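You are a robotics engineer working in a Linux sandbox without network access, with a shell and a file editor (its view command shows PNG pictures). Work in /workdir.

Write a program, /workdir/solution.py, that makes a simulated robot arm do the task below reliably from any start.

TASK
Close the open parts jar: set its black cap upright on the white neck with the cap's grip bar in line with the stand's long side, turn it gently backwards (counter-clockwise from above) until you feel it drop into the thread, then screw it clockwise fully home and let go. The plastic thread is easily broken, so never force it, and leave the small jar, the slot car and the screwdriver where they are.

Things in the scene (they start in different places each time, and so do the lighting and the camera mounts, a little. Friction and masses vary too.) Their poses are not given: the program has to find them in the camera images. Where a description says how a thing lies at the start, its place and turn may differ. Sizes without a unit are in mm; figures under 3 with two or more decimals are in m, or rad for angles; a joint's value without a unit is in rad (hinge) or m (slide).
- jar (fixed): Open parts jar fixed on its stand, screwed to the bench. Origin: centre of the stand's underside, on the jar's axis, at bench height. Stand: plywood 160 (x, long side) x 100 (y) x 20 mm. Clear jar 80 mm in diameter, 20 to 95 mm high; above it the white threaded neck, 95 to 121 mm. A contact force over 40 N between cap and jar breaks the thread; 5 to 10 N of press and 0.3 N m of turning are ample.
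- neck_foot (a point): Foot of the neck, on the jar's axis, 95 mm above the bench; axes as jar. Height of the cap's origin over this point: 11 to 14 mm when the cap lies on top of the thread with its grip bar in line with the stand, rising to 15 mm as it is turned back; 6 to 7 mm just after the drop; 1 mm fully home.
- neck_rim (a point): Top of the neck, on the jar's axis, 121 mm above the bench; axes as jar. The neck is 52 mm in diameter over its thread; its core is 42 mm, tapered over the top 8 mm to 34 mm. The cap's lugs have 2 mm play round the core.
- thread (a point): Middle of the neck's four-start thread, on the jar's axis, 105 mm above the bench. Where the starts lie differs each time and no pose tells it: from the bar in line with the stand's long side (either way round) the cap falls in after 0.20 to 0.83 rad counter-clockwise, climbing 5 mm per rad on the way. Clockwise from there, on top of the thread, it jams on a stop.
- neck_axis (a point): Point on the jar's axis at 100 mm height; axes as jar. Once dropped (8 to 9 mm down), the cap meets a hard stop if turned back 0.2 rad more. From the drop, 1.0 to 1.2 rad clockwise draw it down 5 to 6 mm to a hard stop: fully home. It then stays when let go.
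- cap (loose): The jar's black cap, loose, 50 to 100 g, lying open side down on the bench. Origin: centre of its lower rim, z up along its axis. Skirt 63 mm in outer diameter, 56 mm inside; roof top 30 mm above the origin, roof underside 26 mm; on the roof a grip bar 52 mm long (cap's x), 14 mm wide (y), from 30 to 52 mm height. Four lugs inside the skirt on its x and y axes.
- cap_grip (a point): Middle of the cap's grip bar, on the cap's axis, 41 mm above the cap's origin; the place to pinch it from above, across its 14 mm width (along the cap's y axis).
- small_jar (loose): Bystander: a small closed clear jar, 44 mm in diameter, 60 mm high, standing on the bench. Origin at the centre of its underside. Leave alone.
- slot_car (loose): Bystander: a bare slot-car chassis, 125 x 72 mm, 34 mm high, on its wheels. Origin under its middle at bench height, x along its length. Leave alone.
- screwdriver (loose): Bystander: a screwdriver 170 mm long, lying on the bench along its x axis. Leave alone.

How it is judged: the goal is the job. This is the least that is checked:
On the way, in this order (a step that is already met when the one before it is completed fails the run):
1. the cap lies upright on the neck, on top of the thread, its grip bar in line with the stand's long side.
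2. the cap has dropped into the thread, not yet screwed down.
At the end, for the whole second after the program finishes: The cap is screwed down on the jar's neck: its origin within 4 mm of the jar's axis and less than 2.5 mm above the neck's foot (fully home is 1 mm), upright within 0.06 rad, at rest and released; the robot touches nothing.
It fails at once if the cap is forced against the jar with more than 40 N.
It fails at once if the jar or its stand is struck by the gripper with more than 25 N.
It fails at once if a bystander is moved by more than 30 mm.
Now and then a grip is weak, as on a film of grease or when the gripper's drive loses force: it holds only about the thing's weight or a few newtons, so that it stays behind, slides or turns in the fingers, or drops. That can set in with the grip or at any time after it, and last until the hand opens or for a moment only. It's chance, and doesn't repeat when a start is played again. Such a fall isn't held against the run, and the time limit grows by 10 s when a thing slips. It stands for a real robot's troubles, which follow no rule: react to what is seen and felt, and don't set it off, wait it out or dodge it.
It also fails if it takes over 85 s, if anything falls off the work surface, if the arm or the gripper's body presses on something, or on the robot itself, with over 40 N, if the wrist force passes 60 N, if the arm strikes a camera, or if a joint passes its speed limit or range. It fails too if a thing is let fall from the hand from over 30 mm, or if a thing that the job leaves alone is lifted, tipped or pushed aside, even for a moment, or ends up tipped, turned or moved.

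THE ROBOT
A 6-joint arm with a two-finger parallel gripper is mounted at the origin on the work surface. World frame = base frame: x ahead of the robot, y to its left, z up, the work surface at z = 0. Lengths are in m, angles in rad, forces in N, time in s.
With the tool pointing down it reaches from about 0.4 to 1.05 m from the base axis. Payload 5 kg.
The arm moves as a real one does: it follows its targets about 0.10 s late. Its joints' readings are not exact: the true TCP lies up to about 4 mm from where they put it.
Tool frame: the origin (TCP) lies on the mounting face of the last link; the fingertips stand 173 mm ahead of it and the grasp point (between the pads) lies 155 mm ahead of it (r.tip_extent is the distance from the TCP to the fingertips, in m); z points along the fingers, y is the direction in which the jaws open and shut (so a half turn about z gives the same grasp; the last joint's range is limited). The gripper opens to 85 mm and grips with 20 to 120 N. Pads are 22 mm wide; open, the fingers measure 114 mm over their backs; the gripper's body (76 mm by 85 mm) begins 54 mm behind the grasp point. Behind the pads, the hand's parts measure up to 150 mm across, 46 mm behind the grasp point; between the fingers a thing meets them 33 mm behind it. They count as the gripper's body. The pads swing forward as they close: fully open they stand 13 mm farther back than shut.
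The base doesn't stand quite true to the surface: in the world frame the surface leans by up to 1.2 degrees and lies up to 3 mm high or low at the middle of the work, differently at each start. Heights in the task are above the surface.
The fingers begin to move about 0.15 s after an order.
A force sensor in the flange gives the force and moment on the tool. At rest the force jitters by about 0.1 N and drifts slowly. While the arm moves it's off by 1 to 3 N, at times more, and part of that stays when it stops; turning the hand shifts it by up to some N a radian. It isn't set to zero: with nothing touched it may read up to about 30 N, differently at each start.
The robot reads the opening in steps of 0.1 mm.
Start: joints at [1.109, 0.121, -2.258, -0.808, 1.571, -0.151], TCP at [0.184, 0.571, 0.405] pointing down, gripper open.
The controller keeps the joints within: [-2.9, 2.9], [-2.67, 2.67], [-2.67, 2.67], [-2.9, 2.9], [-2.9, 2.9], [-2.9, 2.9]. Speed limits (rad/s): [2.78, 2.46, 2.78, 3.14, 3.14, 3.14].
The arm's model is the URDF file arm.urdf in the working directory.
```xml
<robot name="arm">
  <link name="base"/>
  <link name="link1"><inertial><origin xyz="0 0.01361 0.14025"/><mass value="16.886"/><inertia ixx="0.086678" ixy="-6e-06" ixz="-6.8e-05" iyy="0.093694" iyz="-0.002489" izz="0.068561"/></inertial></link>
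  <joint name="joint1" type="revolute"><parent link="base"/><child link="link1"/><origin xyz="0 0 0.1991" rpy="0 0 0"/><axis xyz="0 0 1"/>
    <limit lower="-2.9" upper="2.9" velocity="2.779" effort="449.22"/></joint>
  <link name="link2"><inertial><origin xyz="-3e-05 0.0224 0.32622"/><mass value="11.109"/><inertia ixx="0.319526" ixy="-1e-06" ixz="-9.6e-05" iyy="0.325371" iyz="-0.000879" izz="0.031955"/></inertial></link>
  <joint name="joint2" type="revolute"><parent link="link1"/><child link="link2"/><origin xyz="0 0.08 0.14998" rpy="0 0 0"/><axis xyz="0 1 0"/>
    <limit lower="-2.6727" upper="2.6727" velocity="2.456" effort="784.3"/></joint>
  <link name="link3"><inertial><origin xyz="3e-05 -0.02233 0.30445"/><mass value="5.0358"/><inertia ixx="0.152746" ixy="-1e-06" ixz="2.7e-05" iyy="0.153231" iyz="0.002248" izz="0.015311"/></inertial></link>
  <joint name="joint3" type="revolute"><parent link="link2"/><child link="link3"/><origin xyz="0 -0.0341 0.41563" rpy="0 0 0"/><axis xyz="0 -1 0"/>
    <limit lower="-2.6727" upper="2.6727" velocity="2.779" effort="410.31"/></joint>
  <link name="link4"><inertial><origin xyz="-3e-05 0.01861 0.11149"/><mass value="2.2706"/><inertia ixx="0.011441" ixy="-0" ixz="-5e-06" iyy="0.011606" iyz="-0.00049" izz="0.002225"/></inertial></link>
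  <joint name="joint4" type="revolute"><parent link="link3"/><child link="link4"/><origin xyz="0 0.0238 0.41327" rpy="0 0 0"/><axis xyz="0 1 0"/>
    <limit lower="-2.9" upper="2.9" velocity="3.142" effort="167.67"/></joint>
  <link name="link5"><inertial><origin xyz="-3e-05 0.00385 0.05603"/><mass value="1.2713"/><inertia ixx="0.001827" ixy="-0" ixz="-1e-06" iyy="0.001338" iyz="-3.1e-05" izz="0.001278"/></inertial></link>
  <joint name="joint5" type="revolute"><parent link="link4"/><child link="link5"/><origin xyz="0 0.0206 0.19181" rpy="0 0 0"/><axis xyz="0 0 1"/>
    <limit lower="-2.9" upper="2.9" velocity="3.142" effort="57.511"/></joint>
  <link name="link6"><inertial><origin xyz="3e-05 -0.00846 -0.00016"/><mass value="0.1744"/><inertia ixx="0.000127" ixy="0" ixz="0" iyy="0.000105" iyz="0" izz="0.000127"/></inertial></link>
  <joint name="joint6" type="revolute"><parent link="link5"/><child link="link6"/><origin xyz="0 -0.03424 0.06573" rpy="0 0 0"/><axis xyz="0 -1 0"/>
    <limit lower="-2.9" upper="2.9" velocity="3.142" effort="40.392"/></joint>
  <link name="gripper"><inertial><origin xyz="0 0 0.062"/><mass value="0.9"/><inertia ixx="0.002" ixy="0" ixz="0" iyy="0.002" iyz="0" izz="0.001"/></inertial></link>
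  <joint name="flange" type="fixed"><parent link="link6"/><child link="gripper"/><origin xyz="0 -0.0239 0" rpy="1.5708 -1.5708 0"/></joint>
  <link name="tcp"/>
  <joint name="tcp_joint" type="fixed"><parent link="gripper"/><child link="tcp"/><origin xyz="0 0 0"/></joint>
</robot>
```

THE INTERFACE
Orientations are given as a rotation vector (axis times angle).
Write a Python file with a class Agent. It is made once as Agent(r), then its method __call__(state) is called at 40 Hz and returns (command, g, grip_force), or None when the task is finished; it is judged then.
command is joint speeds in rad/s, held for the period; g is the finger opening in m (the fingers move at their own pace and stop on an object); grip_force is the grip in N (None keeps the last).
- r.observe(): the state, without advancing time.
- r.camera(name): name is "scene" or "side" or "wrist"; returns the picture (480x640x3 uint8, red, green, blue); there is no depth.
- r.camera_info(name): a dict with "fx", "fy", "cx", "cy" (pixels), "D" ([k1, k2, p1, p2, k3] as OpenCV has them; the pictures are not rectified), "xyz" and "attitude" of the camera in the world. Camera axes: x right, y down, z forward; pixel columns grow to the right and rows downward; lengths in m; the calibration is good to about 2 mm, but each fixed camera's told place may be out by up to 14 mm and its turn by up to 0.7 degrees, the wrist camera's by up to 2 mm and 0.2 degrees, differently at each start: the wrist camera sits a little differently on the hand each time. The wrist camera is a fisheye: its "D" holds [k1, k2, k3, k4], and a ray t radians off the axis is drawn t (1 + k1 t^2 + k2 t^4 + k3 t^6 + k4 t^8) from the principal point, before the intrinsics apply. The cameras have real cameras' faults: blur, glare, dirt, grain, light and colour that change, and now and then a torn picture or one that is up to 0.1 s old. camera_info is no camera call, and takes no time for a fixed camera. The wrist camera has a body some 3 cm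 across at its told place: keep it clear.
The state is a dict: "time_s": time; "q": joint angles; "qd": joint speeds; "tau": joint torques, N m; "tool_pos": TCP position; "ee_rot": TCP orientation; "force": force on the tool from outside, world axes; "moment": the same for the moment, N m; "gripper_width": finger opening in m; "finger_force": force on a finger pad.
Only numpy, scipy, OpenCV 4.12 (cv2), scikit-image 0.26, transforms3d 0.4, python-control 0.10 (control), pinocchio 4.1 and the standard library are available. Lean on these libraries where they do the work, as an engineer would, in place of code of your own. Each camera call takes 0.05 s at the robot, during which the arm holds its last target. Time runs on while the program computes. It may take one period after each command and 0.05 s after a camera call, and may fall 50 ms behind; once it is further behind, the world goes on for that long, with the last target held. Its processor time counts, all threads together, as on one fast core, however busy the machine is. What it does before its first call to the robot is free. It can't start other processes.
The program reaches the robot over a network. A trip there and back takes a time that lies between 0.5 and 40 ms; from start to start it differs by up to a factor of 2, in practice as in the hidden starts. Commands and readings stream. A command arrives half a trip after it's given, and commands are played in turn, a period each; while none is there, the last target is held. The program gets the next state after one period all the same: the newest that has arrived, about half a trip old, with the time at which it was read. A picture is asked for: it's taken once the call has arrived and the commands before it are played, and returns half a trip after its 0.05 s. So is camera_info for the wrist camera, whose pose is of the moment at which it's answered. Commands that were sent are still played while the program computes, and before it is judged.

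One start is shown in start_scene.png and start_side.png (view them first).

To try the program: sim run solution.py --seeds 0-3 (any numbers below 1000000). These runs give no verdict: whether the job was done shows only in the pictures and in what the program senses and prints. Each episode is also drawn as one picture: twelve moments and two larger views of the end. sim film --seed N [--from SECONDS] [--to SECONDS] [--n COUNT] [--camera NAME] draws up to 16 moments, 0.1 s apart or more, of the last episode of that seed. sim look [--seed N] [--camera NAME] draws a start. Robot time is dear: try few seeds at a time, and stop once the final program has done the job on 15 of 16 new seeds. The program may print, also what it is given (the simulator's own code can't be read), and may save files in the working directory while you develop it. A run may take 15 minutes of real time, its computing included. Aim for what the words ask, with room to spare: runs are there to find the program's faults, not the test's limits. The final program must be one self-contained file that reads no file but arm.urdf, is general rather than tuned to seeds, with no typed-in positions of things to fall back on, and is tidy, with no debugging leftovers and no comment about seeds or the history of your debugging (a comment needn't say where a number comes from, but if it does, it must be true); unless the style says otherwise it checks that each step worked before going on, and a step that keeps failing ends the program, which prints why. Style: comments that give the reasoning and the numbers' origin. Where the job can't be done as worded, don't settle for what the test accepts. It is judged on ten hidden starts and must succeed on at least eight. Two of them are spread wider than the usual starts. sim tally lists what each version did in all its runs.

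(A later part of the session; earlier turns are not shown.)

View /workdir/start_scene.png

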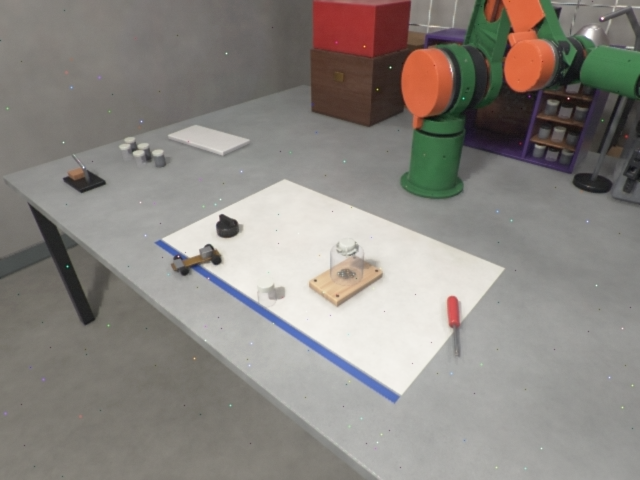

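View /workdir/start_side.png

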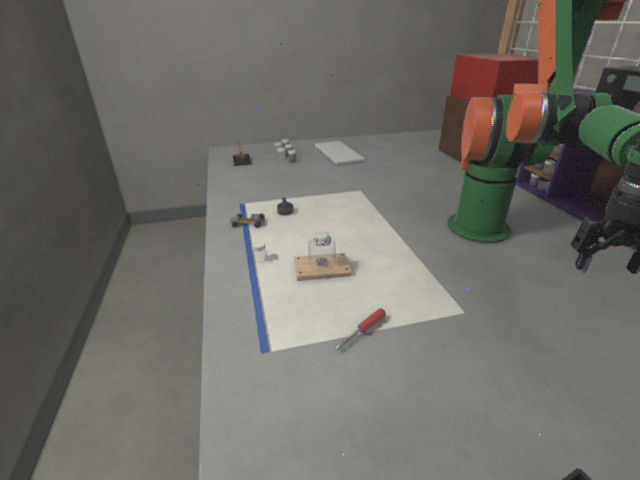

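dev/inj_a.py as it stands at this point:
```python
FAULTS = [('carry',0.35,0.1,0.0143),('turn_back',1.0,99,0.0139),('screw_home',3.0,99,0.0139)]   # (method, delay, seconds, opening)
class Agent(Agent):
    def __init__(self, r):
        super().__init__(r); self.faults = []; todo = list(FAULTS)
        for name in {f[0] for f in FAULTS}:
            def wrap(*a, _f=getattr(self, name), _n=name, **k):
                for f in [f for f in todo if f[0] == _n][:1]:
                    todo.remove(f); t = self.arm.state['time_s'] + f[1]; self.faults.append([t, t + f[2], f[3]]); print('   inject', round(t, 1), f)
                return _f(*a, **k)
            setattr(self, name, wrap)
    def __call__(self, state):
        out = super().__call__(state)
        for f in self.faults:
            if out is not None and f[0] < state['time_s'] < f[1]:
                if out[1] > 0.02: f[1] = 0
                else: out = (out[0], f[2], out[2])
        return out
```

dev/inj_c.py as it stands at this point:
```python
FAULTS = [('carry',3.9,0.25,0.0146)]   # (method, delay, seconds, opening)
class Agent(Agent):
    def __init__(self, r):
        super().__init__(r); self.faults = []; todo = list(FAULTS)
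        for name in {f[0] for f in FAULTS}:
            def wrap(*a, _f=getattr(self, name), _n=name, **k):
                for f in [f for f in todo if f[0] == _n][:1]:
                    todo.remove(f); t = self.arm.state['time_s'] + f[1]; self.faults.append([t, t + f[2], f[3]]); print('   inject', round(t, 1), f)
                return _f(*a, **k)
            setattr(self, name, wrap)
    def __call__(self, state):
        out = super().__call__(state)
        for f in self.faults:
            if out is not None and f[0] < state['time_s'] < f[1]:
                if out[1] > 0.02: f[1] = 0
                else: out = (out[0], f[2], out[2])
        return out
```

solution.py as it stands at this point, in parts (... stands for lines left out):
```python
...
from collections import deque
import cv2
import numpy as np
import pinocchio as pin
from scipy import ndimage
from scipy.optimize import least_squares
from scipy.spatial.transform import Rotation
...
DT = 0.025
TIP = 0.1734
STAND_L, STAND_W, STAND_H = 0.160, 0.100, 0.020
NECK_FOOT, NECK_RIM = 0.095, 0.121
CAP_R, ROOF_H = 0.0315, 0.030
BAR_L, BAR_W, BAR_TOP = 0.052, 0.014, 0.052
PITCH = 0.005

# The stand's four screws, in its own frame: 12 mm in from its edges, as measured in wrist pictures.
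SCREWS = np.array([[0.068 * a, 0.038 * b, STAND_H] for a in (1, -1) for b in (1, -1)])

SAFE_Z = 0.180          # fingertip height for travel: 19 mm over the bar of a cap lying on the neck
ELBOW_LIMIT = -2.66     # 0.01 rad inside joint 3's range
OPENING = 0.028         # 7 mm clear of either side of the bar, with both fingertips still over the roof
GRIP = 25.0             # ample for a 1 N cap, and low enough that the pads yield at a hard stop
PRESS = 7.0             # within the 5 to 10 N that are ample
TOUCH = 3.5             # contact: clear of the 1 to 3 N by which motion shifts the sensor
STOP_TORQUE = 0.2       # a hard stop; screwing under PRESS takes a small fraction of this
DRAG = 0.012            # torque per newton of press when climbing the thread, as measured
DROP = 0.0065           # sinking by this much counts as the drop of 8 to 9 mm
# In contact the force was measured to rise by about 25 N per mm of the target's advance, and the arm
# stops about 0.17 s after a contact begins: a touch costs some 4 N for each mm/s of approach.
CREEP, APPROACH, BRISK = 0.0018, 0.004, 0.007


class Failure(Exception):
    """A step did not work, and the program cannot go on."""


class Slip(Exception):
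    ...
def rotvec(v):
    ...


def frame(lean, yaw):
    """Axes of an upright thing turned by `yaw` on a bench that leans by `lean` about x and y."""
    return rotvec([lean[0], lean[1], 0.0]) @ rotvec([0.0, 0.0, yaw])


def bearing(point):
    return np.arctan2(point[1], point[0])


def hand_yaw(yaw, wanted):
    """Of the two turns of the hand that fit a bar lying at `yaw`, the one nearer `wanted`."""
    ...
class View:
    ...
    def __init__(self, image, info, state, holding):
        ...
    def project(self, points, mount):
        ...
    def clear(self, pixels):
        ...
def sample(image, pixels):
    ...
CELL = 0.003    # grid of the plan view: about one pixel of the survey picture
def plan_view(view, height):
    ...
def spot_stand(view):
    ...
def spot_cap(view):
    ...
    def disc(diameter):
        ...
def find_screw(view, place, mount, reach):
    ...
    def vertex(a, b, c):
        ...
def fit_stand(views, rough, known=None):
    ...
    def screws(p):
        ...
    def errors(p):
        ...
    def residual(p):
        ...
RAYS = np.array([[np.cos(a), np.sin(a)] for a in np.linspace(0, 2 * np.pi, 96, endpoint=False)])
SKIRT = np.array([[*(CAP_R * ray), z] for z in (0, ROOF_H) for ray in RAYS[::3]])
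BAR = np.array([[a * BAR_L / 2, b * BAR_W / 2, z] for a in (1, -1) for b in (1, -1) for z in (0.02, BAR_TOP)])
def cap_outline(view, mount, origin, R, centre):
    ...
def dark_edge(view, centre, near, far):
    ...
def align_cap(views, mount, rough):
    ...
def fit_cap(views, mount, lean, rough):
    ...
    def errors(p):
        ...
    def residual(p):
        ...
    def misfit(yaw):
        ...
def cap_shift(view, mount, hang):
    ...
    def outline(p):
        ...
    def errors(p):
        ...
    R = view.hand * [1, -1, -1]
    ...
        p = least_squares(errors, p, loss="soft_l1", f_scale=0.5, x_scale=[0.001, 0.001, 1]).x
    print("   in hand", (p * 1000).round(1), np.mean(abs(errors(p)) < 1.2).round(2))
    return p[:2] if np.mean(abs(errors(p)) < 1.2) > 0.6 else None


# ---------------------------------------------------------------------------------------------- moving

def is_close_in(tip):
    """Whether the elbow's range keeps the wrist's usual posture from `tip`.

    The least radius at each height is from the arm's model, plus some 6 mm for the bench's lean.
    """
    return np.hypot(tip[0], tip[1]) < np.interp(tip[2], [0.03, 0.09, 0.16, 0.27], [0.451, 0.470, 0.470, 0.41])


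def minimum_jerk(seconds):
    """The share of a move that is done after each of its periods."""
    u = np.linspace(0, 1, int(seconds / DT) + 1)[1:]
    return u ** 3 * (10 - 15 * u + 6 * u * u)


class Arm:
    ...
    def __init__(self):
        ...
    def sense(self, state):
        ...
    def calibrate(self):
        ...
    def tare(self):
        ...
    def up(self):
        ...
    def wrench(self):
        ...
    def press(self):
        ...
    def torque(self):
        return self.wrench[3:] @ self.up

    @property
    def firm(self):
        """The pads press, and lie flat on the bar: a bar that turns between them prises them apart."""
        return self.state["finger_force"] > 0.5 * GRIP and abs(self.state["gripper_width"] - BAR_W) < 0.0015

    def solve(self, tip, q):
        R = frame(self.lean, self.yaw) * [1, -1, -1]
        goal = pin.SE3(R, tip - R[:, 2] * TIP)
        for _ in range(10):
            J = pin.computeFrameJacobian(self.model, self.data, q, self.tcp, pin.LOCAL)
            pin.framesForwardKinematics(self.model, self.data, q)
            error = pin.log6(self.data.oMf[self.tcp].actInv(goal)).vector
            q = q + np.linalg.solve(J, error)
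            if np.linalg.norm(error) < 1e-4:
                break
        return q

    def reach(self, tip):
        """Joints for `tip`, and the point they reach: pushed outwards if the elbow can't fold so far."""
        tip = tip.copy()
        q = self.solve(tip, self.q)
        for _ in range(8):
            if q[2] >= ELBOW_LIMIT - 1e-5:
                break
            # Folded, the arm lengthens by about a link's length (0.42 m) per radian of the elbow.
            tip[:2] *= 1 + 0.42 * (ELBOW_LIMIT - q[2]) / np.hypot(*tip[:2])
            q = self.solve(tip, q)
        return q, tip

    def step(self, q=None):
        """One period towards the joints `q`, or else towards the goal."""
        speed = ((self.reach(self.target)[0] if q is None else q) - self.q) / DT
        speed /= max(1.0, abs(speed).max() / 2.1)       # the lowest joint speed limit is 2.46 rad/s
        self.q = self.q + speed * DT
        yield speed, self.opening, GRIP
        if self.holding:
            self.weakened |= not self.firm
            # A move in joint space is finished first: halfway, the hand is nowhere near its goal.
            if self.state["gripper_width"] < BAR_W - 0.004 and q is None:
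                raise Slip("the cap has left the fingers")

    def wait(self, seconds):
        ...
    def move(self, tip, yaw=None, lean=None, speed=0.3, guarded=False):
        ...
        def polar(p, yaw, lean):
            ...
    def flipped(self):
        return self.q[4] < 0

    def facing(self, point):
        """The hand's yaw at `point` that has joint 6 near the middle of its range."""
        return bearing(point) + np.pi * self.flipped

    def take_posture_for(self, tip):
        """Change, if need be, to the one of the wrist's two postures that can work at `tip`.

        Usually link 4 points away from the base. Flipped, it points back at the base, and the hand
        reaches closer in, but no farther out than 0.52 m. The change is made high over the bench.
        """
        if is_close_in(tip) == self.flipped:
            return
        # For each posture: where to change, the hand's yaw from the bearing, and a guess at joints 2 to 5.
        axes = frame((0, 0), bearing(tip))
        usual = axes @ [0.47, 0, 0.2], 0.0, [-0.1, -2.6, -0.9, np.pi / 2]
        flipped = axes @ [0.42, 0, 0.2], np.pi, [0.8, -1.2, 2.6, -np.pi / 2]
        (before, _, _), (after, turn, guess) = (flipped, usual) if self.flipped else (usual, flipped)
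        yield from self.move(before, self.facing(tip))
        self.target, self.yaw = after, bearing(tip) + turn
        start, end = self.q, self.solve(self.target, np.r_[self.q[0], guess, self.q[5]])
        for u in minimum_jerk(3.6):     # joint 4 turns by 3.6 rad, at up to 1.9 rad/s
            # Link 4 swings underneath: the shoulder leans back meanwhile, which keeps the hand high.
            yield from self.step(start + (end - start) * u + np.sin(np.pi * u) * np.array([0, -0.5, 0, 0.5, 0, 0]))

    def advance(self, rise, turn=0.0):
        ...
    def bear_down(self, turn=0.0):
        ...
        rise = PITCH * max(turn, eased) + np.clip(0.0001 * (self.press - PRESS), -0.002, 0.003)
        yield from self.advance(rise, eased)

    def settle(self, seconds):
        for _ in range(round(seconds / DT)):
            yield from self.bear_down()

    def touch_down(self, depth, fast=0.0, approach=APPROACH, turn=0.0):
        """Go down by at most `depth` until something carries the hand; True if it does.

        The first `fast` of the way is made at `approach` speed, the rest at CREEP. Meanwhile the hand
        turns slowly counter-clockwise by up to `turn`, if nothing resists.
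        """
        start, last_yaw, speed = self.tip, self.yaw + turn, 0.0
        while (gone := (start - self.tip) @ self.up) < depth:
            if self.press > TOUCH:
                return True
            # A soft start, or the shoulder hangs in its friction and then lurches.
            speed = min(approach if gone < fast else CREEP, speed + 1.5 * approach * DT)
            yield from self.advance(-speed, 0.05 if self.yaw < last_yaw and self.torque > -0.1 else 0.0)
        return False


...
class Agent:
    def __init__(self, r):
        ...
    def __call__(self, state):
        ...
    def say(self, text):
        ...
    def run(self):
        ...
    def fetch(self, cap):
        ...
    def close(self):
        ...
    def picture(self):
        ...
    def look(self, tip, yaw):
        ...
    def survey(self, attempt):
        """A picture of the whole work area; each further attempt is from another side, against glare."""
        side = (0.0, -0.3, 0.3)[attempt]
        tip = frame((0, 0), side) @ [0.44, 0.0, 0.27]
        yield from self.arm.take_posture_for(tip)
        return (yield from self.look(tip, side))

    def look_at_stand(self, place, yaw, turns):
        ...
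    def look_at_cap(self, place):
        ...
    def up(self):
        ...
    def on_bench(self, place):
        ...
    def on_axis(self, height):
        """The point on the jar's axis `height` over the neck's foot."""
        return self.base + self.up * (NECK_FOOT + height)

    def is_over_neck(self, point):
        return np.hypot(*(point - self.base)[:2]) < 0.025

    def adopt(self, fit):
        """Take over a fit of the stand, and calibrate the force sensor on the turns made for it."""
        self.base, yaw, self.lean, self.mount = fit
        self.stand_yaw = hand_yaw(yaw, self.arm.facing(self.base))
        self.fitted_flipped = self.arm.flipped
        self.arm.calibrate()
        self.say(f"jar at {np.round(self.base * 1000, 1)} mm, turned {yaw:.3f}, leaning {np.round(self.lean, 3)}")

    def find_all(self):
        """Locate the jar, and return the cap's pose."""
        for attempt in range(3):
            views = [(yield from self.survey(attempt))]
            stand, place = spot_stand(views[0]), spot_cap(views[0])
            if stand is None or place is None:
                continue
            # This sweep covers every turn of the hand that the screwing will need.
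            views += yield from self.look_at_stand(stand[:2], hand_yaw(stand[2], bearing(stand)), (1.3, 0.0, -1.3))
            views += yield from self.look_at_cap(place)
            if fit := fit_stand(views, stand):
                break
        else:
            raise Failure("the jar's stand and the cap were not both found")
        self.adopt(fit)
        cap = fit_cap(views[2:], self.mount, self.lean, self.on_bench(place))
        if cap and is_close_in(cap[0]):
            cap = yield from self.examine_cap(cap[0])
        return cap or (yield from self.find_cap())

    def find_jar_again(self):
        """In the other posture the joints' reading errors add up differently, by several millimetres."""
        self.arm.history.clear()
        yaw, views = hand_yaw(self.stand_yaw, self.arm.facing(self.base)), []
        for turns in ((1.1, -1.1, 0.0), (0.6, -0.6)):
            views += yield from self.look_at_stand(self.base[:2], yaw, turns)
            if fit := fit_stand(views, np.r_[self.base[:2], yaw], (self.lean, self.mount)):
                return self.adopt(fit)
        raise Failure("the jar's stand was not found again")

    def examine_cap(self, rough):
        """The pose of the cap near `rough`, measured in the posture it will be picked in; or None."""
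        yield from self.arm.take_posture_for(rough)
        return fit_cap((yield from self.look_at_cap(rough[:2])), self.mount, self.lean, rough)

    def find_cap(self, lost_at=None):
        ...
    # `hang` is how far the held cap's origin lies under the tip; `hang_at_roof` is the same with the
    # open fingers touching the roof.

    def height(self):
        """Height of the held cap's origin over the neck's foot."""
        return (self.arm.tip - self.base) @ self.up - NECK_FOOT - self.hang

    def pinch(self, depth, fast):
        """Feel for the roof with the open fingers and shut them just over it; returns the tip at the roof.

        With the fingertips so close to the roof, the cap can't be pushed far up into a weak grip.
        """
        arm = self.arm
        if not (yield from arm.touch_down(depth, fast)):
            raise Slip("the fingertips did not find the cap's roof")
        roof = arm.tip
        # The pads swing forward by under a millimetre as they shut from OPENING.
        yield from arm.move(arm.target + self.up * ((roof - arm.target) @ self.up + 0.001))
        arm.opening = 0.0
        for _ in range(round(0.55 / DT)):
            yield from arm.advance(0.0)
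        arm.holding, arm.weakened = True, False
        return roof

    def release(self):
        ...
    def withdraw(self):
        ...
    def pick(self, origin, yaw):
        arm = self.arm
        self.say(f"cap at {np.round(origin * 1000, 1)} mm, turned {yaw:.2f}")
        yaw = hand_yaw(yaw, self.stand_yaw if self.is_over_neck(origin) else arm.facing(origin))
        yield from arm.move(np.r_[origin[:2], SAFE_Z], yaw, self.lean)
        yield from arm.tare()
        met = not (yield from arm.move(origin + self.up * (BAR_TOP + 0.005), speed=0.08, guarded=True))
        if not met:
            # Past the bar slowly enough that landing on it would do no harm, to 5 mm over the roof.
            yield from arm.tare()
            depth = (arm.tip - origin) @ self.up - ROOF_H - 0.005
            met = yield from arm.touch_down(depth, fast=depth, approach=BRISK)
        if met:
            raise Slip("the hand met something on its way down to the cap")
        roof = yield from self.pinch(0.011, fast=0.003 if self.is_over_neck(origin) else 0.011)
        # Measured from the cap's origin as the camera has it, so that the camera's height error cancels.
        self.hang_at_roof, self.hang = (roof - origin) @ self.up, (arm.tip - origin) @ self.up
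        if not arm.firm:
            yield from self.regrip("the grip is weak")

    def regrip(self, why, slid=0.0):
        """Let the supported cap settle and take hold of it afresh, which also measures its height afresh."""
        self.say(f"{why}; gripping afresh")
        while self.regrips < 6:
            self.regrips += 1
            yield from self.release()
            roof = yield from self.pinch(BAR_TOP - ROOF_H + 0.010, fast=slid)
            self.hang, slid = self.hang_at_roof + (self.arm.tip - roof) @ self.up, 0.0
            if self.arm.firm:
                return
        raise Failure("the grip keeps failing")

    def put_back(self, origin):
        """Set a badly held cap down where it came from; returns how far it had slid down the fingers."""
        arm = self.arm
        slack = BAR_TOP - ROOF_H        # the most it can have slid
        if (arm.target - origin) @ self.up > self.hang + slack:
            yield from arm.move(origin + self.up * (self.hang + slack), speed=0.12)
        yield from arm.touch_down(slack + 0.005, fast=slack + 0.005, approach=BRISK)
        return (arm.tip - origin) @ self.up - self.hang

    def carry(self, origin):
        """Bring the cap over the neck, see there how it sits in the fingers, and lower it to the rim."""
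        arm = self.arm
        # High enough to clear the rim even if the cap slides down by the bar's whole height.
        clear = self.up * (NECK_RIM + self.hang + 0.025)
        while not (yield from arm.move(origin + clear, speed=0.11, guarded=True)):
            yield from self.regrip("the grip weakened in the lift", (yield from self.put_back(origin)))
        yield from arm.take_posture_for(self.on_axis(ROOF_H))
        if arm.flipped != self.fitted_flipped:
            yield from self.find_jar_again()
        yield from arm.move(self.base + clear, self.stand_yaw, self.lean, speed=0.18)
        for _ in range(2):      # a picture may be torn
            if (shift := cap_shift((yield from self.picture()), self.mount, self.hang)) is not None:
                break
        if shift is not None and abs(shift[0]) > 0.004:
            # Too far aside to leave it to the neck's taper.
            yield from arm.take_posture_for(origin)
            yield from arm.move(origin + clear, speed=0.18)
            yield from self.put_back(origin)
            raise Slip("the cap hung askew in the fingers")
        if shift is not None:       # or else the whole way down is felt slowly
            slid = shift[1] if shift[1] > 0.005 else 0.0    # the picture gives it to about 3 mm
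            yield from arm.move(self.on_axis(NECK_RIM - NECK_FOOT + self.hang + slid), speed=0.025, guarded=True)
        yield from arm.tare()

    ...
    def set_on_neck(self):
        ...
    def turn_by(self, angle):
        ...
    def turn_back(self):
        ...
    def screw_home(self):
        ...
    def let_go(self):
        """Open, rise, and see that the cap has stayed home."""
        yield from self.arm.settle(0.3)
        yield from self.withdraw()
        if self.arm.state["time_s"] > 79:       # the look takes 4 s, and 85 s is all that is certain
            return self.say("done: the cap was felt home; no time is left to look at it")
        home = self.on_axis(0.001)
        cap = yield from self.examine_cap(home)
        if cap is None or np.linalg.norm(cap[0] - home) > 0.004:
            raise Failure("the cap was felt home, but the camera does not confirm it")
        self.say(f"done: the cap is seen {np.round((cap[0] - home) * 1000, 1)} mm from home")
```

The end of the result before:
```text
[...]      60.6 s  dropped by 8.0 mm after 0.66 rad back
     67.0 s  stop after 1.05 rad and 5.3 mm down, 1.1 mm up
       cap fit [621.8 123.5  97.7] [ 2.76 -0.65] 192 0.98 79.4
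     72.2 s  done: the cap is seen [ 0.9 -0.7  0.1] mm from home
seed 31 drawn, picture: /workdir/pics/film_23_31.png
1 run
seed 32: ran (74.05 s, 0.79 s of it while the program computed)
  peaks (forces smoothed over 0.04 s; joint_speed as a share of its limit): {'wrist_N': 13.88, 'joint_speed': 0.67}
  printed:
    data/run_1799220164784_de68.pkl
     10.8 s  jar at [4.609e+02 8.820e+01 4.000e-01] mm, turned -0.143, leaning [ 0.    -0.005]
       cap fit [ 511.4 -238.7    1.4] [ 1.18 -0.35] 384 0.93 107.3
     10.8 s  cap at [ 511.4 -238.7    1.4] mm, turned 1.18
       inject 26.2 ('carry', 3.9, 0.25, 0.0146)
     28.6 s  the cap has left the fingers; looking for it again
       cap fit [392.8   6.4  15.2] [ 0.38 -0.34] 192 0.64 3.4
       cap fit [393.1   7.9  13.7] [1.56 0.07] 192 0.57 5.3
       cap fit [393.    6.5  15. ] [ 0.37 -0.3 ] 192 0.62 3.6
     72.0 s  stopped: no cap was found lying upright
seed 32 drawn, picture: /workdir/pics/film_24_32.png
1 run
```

```bash
cd /workdir; python - <<'EOF'
s=open('solution.py').read()
def rep(a,b):
    global s
    assert s.count(a)==1,(s.count(a),a); s=s.replace(a,b)
def between(a,b,new):
    global s
    i=s.index(a);j=s.index(b,i) if b else len(s); s=s[:i]+new+s[j:]
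between("def is_close_in(tip)","def minimum_jerk","")
rep("ELBOW_LIMIT = -2.66     # 0.01 rad inside joint 3's range","ELBOW_LIMIT = -2.663    # just inside joint 3's range of 2.67")
rep('''    def solve(self, tip, q):
        R = frame(self.lean, self.yaw) * [1, -1, -1]
''','''    def solve(self, tip, yaw, lean, q):
        """Inverse kinematics by Newton's method, starting from `q`."""
        R = frame(lean, yaw) * [1, -1, -1]
''')
rep('''        """Joints for `tip`, and the point they reach: pushed outwards if the elbow can't fold so far."""
        tip = tip.copy()
        q = self.solve(tip, self.q)
''','''        """Joints for the goal, or for a point farther out if the elbow can't fold so far."""
        tip = self.target.copy()
        q = self.solve(tip, self.yaw, self.lean, self.q)
''')
rep("def reach(self, tip):","def reach(self):")
rep("q = self.solve(tip, q)\n        return q, tip","q = self.solve(tip, self.yaw, self.lean, q)\n        return q")
rep("self.reach(self.target)[0] if","self.reach() if")
between("    def take_posture_for","        for u in minimum_jerk(3.6)",'''    def needs_flip(self, tip, lean):
        """Whether `tip` is too close to the base for the elbow's range with the wrist in its usual posture."""
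        return self.solve(tip, bearing(tip), lean, np.r_[bearing(tip), POSTURES[False][1], 0.0])[2] < ELBOW_LIMIT

    def take_posture(self, flipped, towards):
        """Change, if need be, to the given posture of the wrist, high up at the bearing of `towards`."""
        if flipped == self.flipped:
            return
        axes = frame((0, 0), bearing(towards))
        yield from self.move(axes @ POSTURES[self.flipped][0], self.facing(towards))
        place, guess = POSTURES[flipped]
        self.target, self.yaw = axes @ place, bearing(towards) + np.pi * flipped
        start, end = self.q, self.solve(self.target, self.yaw, self.lean, np.r_[self.q[0], guess, self.q[5]])
''')
rep("return self.q[4] < 0","return bool(self.q[4] < 0)")
rep('''        return self.solve(tip, bearing(tip), lean, np.r_[bearing(tip), POSTURES[False][1], 0.0])[2] < ELBOW_LIMIT''','''        guess = np.r_[bearing(tip), POSTURES[False][1], 0.0]
        return bool(self.solve(tip, bearing(tip), lean, guess)[2] < ELBOW_LIMIT)''')
rep('''def minimum_jerk(seconds):''','''# The wrist has two postures. Usually link 4 points away from the base, and the hand gets no closer
# than about 0.46 m. Flipped, it points back at the base: the hand reaches closer in, and out to 0.52 m.
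# For each: where the hand is when they are changed (radius, 0, height), and a guess at joints 2 to 5.
POSTURES = {False: ([0.47, 0, 0.2], [-0.1, -2.5, -0.9, np.pi / 2]),
            True: ([0.42, 0, 0.2], [0.8, -1.2, 2.6, -np.pi / 2])}


def minimum_jerk(seconds):''')
rep("yield from self.arm.take_posture_for(tip)","yield from self.arm.take_posture(False, tip)")
rep('''        self.adopt(fit)
        cap = fit_cap''','''        self.adopt(fit)
        self.jar_needs_flip = self.arm.needs_flip(self.on_axis(ROOF_H), self.lean)
        cap = fit_cap''')
rep("if cap and is_close_in(cap[0]):","if cap and self.needs_flip(cap[0]):")
rep('''    def adopt(self, fit):''','''    def needs_flip(self, origin):
        """Whether a cap at `origin` is to be handled with the wrist flipped."""
        if self.is_over_neck(origin):
            return self.jar_needs_flip
        return self.arm.needs_flip(origin + self.up * (BAR_TOP - 0.007), self.lean)

    def adopt(self, fit):''')
rep("yield from self.arm.take_posture_for(rough)","yield from self.arm.take_posture(self.needs_flip(rough), rough)")
rep('''        yield from arm.take_posture_for(self.on_axis(ROOF_H))
''','''        picked_flipped = arm.flipped
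        yield from arm.take_posture(self.jar_needs_flip, self.base)
''')
rep("yield from arm.take_posture_for(origin)","yield from arm.take_posture(picked_flipped, origin)")

# one continuous descent for the pick
rep("def touch_down(self, depth, fast=0.0, approach=APPROACH, turn=0.0):","def touch_down(self, depth, fast=0.0, speeds=GENTLE, turn=0.0):")
rep("The first `fast` of the way is made at `approach` speed, the rest at CREEP. Meanwhile the hand","The first `fast` of the way is made at the first speed, the rest at the second. Meanwhile the hand")
rep("min(approach if gone < fast else CREEP, speed + 1.5 * approach * DT)","min(speeds[0] if gone < fast else speeds[1], speed + 1.5 * speeds[0] * DT)")
rep("CREEP, APPROACH, BRISK = 0.0018, 0.004, 0.007","""# Speeds going down: where no contact is expected, and where one is.
GENTLE = 0.004, 0.0018  # onto the neck
BRISK = 0.008, 0.0035   # onto the bench, which stands more""")
between("    def pinch(self","        roof = arm.tip",'''    def pinch(self):
        """With the open fingers touching the roof, shut them just over it; returns the tip at the touch.

        With the fingertips so close to the roof, the cap can't be pushed far up into a weak grip.
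        """
        arm = self.arm
''')
between("        yaw = hand_yaw(yaw, self.stand_yaw if","        # Measured from the cap's origin",'''        on_neck = self.is_over_neck(origin)
        yaw = hand_yaw(yaw, self.stand_yaw if on_neck else arm.facing(origin))
        yield from arm.move(np.r_[origin[:2], SAFE_Z], yaw, self.lean)
        if not (yield from arm.move(origin + self.up * (BAR_TOP + 0.004), speed=0.09, guarded=True)):
            raise Slip("the hand met something over the cap")
        # Past the bar slowly enough that landing on it would do no harm, and on until the roof is felt.
        yield from arm.tare()
        way = (arm.tip - origin) @ self.up - ROOF_H
        touched = yield from arm.touch_down(way + 0.008, fast=way - 0.003, speeds=GENTLE if on_neck else BRISK)
        if not touched or (arm.tip - origin) @ self.up > ROOF_H + 0.006:
            raise Slip("the cap's roof is not where it was seen")
        roof = yield from self.pinch()
''')
rep('''            roof = yield from self.pinch(BAR_TOP - ROOF_H + 0.010, fast=slid)
''','''            if not (yield from self.arm.touch_down(BAR_TOP - ROOF_H + 0.010, fast=slid)):
                raise Slip("the cap's roof is no longer under the fingers")
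            roof = yield from self.pinch()
''')
rep("arm.touch_down(slack + 0.005, fast=slack + 0.005, approach=BRISK)","arm.touch_down(slack + 0.005, fast=slack - 0.002, speeds=BRISK)")
rep('''def bearing(point):''','''def mm(vector):
    return "(" + ", ".join(f"{1000 * x:.1f}" for x in vector) + ") mm"


def bearing(point):''')
rep("{np.round(self.base * 1000, 1)} mm","{mm(self.base)}")
rep("{np.round(origin * 1000, 1)} mm","{mm(origin)}")
rep("{np.round((cap[0] - home) * 1000, 1)} mm","{mm(cap[0] - home)}")
open('solution.py','w').write(s)
EOF
sed -i "s/'carry',0.35,0.1,0.0143/'carry',0.3,0.06,0.0140/" dev/inj_a.py
sed -i "s/'carry',3.9,0.25,0.0146/'set_on_neck',0.0,0.3,0.0146/" dev/inj_c.py
cp dev/inj_c.py dev/inj_d.py; sed -i "s/('set_on_neck',0.0,0.3,0.0146)/('carry',3.0,0.25,0.0146)/" dev/inj_d.py
for k in a:22 c:21 d:23; do cat solution.py dev/tail.py dev/inj_${k%:*}.py > dev/logged_${k%:*}.py; sim run dev/logged_${k%:*}.py --seeds ${k#*:} ; done
```

```text
seed 22: ran (68.18 s, 0.61 s of it while the program computed)
  peaks (forces smoothed over 0.04 s; joint_speed as a share of its limit): {'wrist_N': 14.83, 'joint_speed': 0.62}
  printed:
    data/run_1799220442059_9c09.pkl
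     11.0 s  jar at (538.9, 82.9, -2.8) mm, turned 0.123, leaning [-0.008  0.007]
       cap fit [ 678.6 -146.8   -3.2] [ 1.28 -0.41] 384 0.95 95.4
     11.0 s  cap at (678.6, -146.8, -3.2) mm, turned 1.28
       inject 19.7 ('carry', 0.3, 0.06, 0.014)
     23.4 s  the grip weakened in the lift; gripping afresh
       in hand [-2.00e-01  1.00e-01 -8.99e+02] 0.93
     38.5 s  cap on top of the thread, 10.9 mm up
       inject 39.5 ('turn_back', 1.0, 99, 0.0139)
     39.8 s  the grip has weakened; gripping afresh
     49.1 s  dropped by 8.0 mm after 0.58 rad back
       inject 52.1 ('screw_home', 3.0, 99, 0.0139)
     52.4 s  the grip has weakened; gripping afresh
     61.6 s  stop after 1.11 rad and 5.1 mm down, 0.4 mm up
       cap fit [540.5  83.1  93.4] [ 2.77 -0.59] 192 0.97 77.6
     66.6 s  done: the cap is seen (0.9, -0.6, 0.2) mm from home
seed 22 drawn, picture: /workdir/pics/film_25_22.png
1 run
seed 21: ran (56.98 s, 0.6 s of it while the program computed)
  peaks (forces smoothed over 0.04 s; joint_speed as a share of its limit): {'wrist_N': 14.99, 'joint_speed': 0.63}
  printed:
    data/run_1799220643909_7ef1.pkl
     10.8 s  jar at (633.1, 51.0, -0.3) mm, turned -0.328, leaning [-0.012  0.019]
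       cap fit [ 619.9 -233.9    3.2] [ 1.82 -0.41] 384 0.94 104.0
     10.8 s  cap at (619.9, -233.9, 3.2) mm, turned 1.82
       in hand [  -1.4    1.1 -664.9] 0.93
       inject 24.8 ('set_on_neck', 0.0, 0.3, 0.0146)
     26.0 s  the cap has moved in the fingers; gripping afresh
     34.9 s  cap on top of the thread, 12.3 mm up
     43.7 s  dropped by 8.0 mm after 0.67 rad back
     50.5 s  stop after 1.07 rad and 5.3 mm down, 1.5 mm up
       cap fit [635.7  51.3  96.2] [ 2.43 -0.69] 192 0.94 70.9
     55.5 s  done: the cap is seen (0.8, -0.8, 0.6) mm from home
seed 21 drawn, picture: /workdir/pics/film_26_21.png
1 run
seed 23: ran (63.3 s, 0.55 s of it while the program computed)
  peaks (forces smoothed over 0.04 s; joint_speed as a share of its limit): {'wrist_N': 18.79, 'joint_speed': 0.63}
  printed:
    data/run_1799220805856_5a37.pkl
     11.0 s  jar at (588.4, 217.1, 1.3) mm, turned -0.314, leaning [-0.009  0.002]
       cap fit [ 638.6 -167.     5.4] [ 0.08 -0.45] 350 0.89 55.9
     11.0 s  cap at (638.6, -167.0, 5.4) mm, turned 0.08
       inject 22.9 ('carry', 3.0, 0.25, 0.0146)
     23.4 s  the grip weakened in the lift; gripping afresh
       in hand [ -1.6   1.9 111.7] 0.8
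     40.5 s  cap on top of the thread, 11.5 mm up
     49.5 s  dropped by 8.0 mm after 0.69 rad back
     56.3 s  stop after 1.08 rad and 5.2 mm down, 0.7 mm up
       cap fit [588.9 218.6  97.4] [ 2.43 -0.72] 192 0.91 65.6
     61.8 s  done: the cap is seen (0.3, 0.6, 0.2) mm from home
seed 23 drawn, picture: /workdir/pics/film_27_23.png
1 run
```

```bash
cd /workdir; cat > dev/k.py <<'EOF'
import glob,pickle,numpy as np
np.set_printoptions(precision=2,suppress=True,linewidth=170)
for f in sorted(glob.glob('data/run_*')):
    shots,log,A=pickle.load(open(f,'rb'))
    g=lambda n:np.array([l[n] for l in log]);w=g('w');ff=g('finger_force');k=np.where(ff>10)[0]
    if len(k) and k[-1]+30<len(w): e=k[-1]; print(f[-22:],'free after release',w[e+8:e+18].mean(0),'stop torque',w[e-30:e,5].max().round(2),'min q3',g('q')[:,2].min().round(4))
EOF
python dev/k.py
cat > dev/inj_e.py <<'EOF'
class Agent(Agent):
    t0=None
    def picture(self):
        if self.arm.holding and self.t0 is None: self.t0=self.arm.state['time_s']+0.1; print('inject',self.t0)
        return super().picture()
    def __call__(self,state):
        out=super().__call__(state)
        if out is not None and self.t0 and self.t0<state['time_s']<self.t0+0.4: out=(out[0],0.0146,out[2])
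        return out
EOF
cat > dev/inj_f.py <<'EOF'
class Agent(Agent):
    def needs_flip(self,o): return super().needs_flip(o) or bool(o[2]<.05)
    def turn_back(self):
        b=self.arm.bias.copy(); self.arm.bias[2]-=3.3; self.b=b
        yield from super().turn_back()
    def regrip(self,*a,**k):
        if hasattr(self,'b'): self.arm.bias=self.b
        return super().regrip(*a,**k)
EOF
for k in e:20 f:119; do cat solution.py dev/tail.py dev/inj_${k%:*}.py > dev/logged_${k%:*}.py; sim run dev/logged_${k%:*}.py --seeds ${k#*:} ; done
```

```text
/run_1799217780819.pkl free after release [ 0.26  0.21  0.69 -0.   -0.    0.  ] stop torque 0.28 min q3 -2.5535
/run_1799218090919.pkl free after release [ 0.04 -0.1   1.01 -0.01 -0.01 -0.  ] stop torque 0.33 min q3 -2.6597
/run_1799218091094.pkl free after release [-0.06 -0.09  0.76 -0.01 -0.01 -0.  ] stop torque 0.29 min q3 -2.5534
1799218750161_36bb.pkl free after release [-0.07 -0.22  0.24 -0.01 -0.   -0.  ] stop torque 0.21 min q3 -2.5534
1799218752117_69c2.pkl free after release [ 0.48  0.1   0.86 -0.    0.01 -0.01] stop torque 0.24 min q3 -2.6625
1799219333335_cf0d.pkl free after release [ 0.18  0.35  0.64  0.    0.   -0.01] stop torque 0.27 min q3 -2.6405
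1799219333340_5bfb.pkl free after release [-0.23  0.39  0.7  -0.   -0.02  0.01] stop torque 0.32 min q3 -2.6684
1799219948233_e14b.pkl free after release [-0.34 -0.42  0.69 -0.01 -0.    0.01] stop torque 0.28 min q3 -2.5947
1799220164784_de68.pkl free after release [ 1.86  1.99 -0.18  0.62 -0.54  0.  ] stop torque 0.04 min q3 -2.6623
1799220442059_9c09.pkl free after release [ 0.54  0.6   0.79  0.01 -0.03  0.  ] stop torque 0.36 min q3 -2.577
1799220643909_7ef1.pkl free after release [ 0.2  -0.07  0.88  0.    0.01 -0.01] stop torque 0.28 min q3 -2.577
1799220805856_5a37.pkl free after release [-0.16 -0.31  0.56 -0.01 -0.    0.  ] stop torque 0.26 min q3 -2.5777
seed 20: ran (45.97 s, 0.77 s of it while the program computed)
  peaks (forces smoothed over 0.04 s; joint_speed as a share of its limit): {'wrist_N': 10.81, 'joint_speed': 0.64}
  printed:
    data/run_1799221011940_d4ca.pkl
     10.8 s  jar at (456.9, 130.9, -2.0) mm, turned 0.013, leaning [-0.007 -0.007]
       cap fit [ 458.9 -313.     4.1] [ 2.82 -0.38] 341 0.92 44.7
     10.8 s  cap at (458.9, -313.0, 4.1) mm, turned 2.82
    inject 23.683300000000003
       in hand [  0.2  23.5 101.4] 0.92
     24.3 s  the cap has left the fingers; looking for it again
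       cap fit [468.8 132.6 104.2] [ 2.24 -0.36] 192 0.38 6.8
       cap fit [448.9 149.7  -8.7] [2.93 0.82] 165 0.53 12.4
       cap fit [445.2 218.9  -3.7] [2.86 1.06] 109 0.59 9.3
       cap fit [ 4.430e+02  1.059e+02 -3.000e-01] [0.66 0.31] 166 0.39 14.2
     43.9 s  stopped: no cap was found lying upright
seed 20 drawn, picture: /workdir/pics/film_28_20.png
1 run
seed 119: ran (79.32 s, 0.79 s of it while the program computed)
  peaks (forces smoothed over 0.04 s; joint_speed as a share of its limit): {'wrist_N': 15.96, 'joint_speed': 0.67}
  printed:
    data/run_1799221151007_4c1b.pkl
     10.8 s  jar at (494.1, 81.3, -0.0) mm, turned -0.285, leaning [ 0. -0.]
       cap fit [445.3 -82.4  -1.3] [ 2.48 -0.22] 384 0.92 56.7
       cap fit [446.  -81.1   1. ] [ 2.46 -0.23] 192 0.95 36.8
     19.0 s  cap at (446.0, -81.1, 1.0) mm, turned 2.46
       in hand [ -4.4  21.8 454.1] 0.34
       in hand [ -4.1  23.9 431.8] 0.37
     48.5 s  cap on top of the thread, 11.4 mm up
     59.6 s  the cap has met a stop; gripping afresh
     64.2 s  dropped by 8.1 mm after 0.83 rad back
     72.4 s  stop after 1.16 rad and 5.7 mm down, 0.6 mm up
       cap fit [494.9  80.1  96. ] [ 2.55 -0.69] 192 0.92 79.9
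     77.7 s  done: the cap is seen (0.9, -1.1, 0.0) mm from home
seed 119 drawn, picture: /workdir/pics/film_29_119.png
1 run
```

```bash
cd /workdir; python - <<'EOF'
import pickle,cv2,numpy as np
a=pickle.load(open('data/run_1799221011940_d4ca.pkl','rb'))[0];b=pickle.load(open('data/run_1799221151007_4c1b.pkl','rb'))[0]
z=lambda s,u,v:cv2.resize(s[0][v:v+180,u:u+240,::-1],None,fx=2.5,fy=2.5,interpolation=cv2.INTER_CUBIC)
h=[s for s in b if s[3]];print(len(a),len(h))
cv2.imwrite('pics/t0.png',np.vstack([np.hstack([z(a[6],220,150),z(a[7],120,110),z(a[8],330,110)]),np.hstack([z(a[9],180,110),z(h[0],220,150),z(h[1],220,150)])]))
EOF
sim film --seed 20 --from 23.5 --to 26.5 --n 12 --camera side
```

View /workdir/pics/t0.png

```text
18 2
picture: /workdir/pics/part_0_20.png
```

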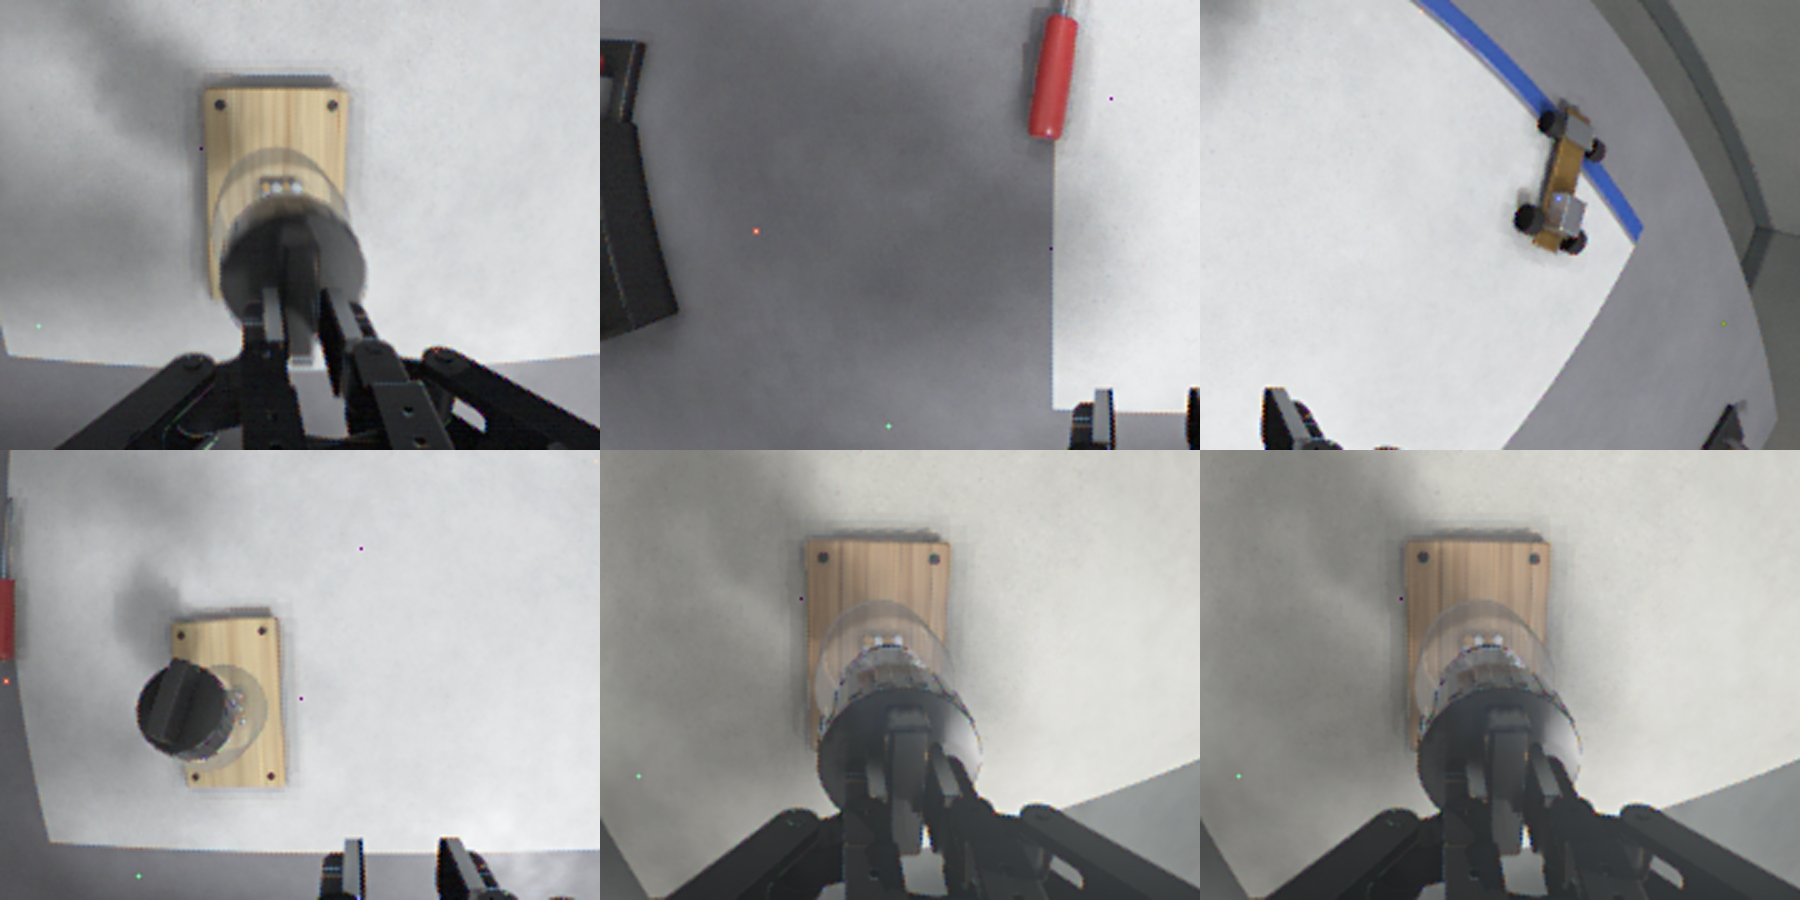

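```bash
cd /workdir; python - <<'EOF'
import pickle,cv2,numpy as np,solution as S
a,log,A=pickle.load(open('data/run_1799221011940_d4ca.pkl','rb'))
out=[]
up=S.frame(A['lean'],0)[:,2]
for s in a[7:13]:
    V=S.View(*s);o=A['base']+up*.1075;c=V.project(o+[0,0,.03],A['mount']);u,v=(c-50).astype(int)
    im=cv2.warpAffine(s[0],np.array([[5,0,-u*5],[0,5,-v*5]],float),(500,500),flags=cv2.INTER_CUBIC)
    m=c+S.RAYS*S.cap_outline(V,A['mount'],o,S.frame(A['lean'],A['stand_yaw']),c)[:,None]
    cv2.polylines(im,[((m-[u,v])*5).astype('i4')],True,(0,255,0),1);out.append(im[...,::-1])
cv2.imwrite('pics/t0.png',np.vstack([np.hstack(out[:3]),np.hstack(out[3:])]))
EOF
```

View /workdir/pics/t0.png

View /workdir/pics/part_0_20.png

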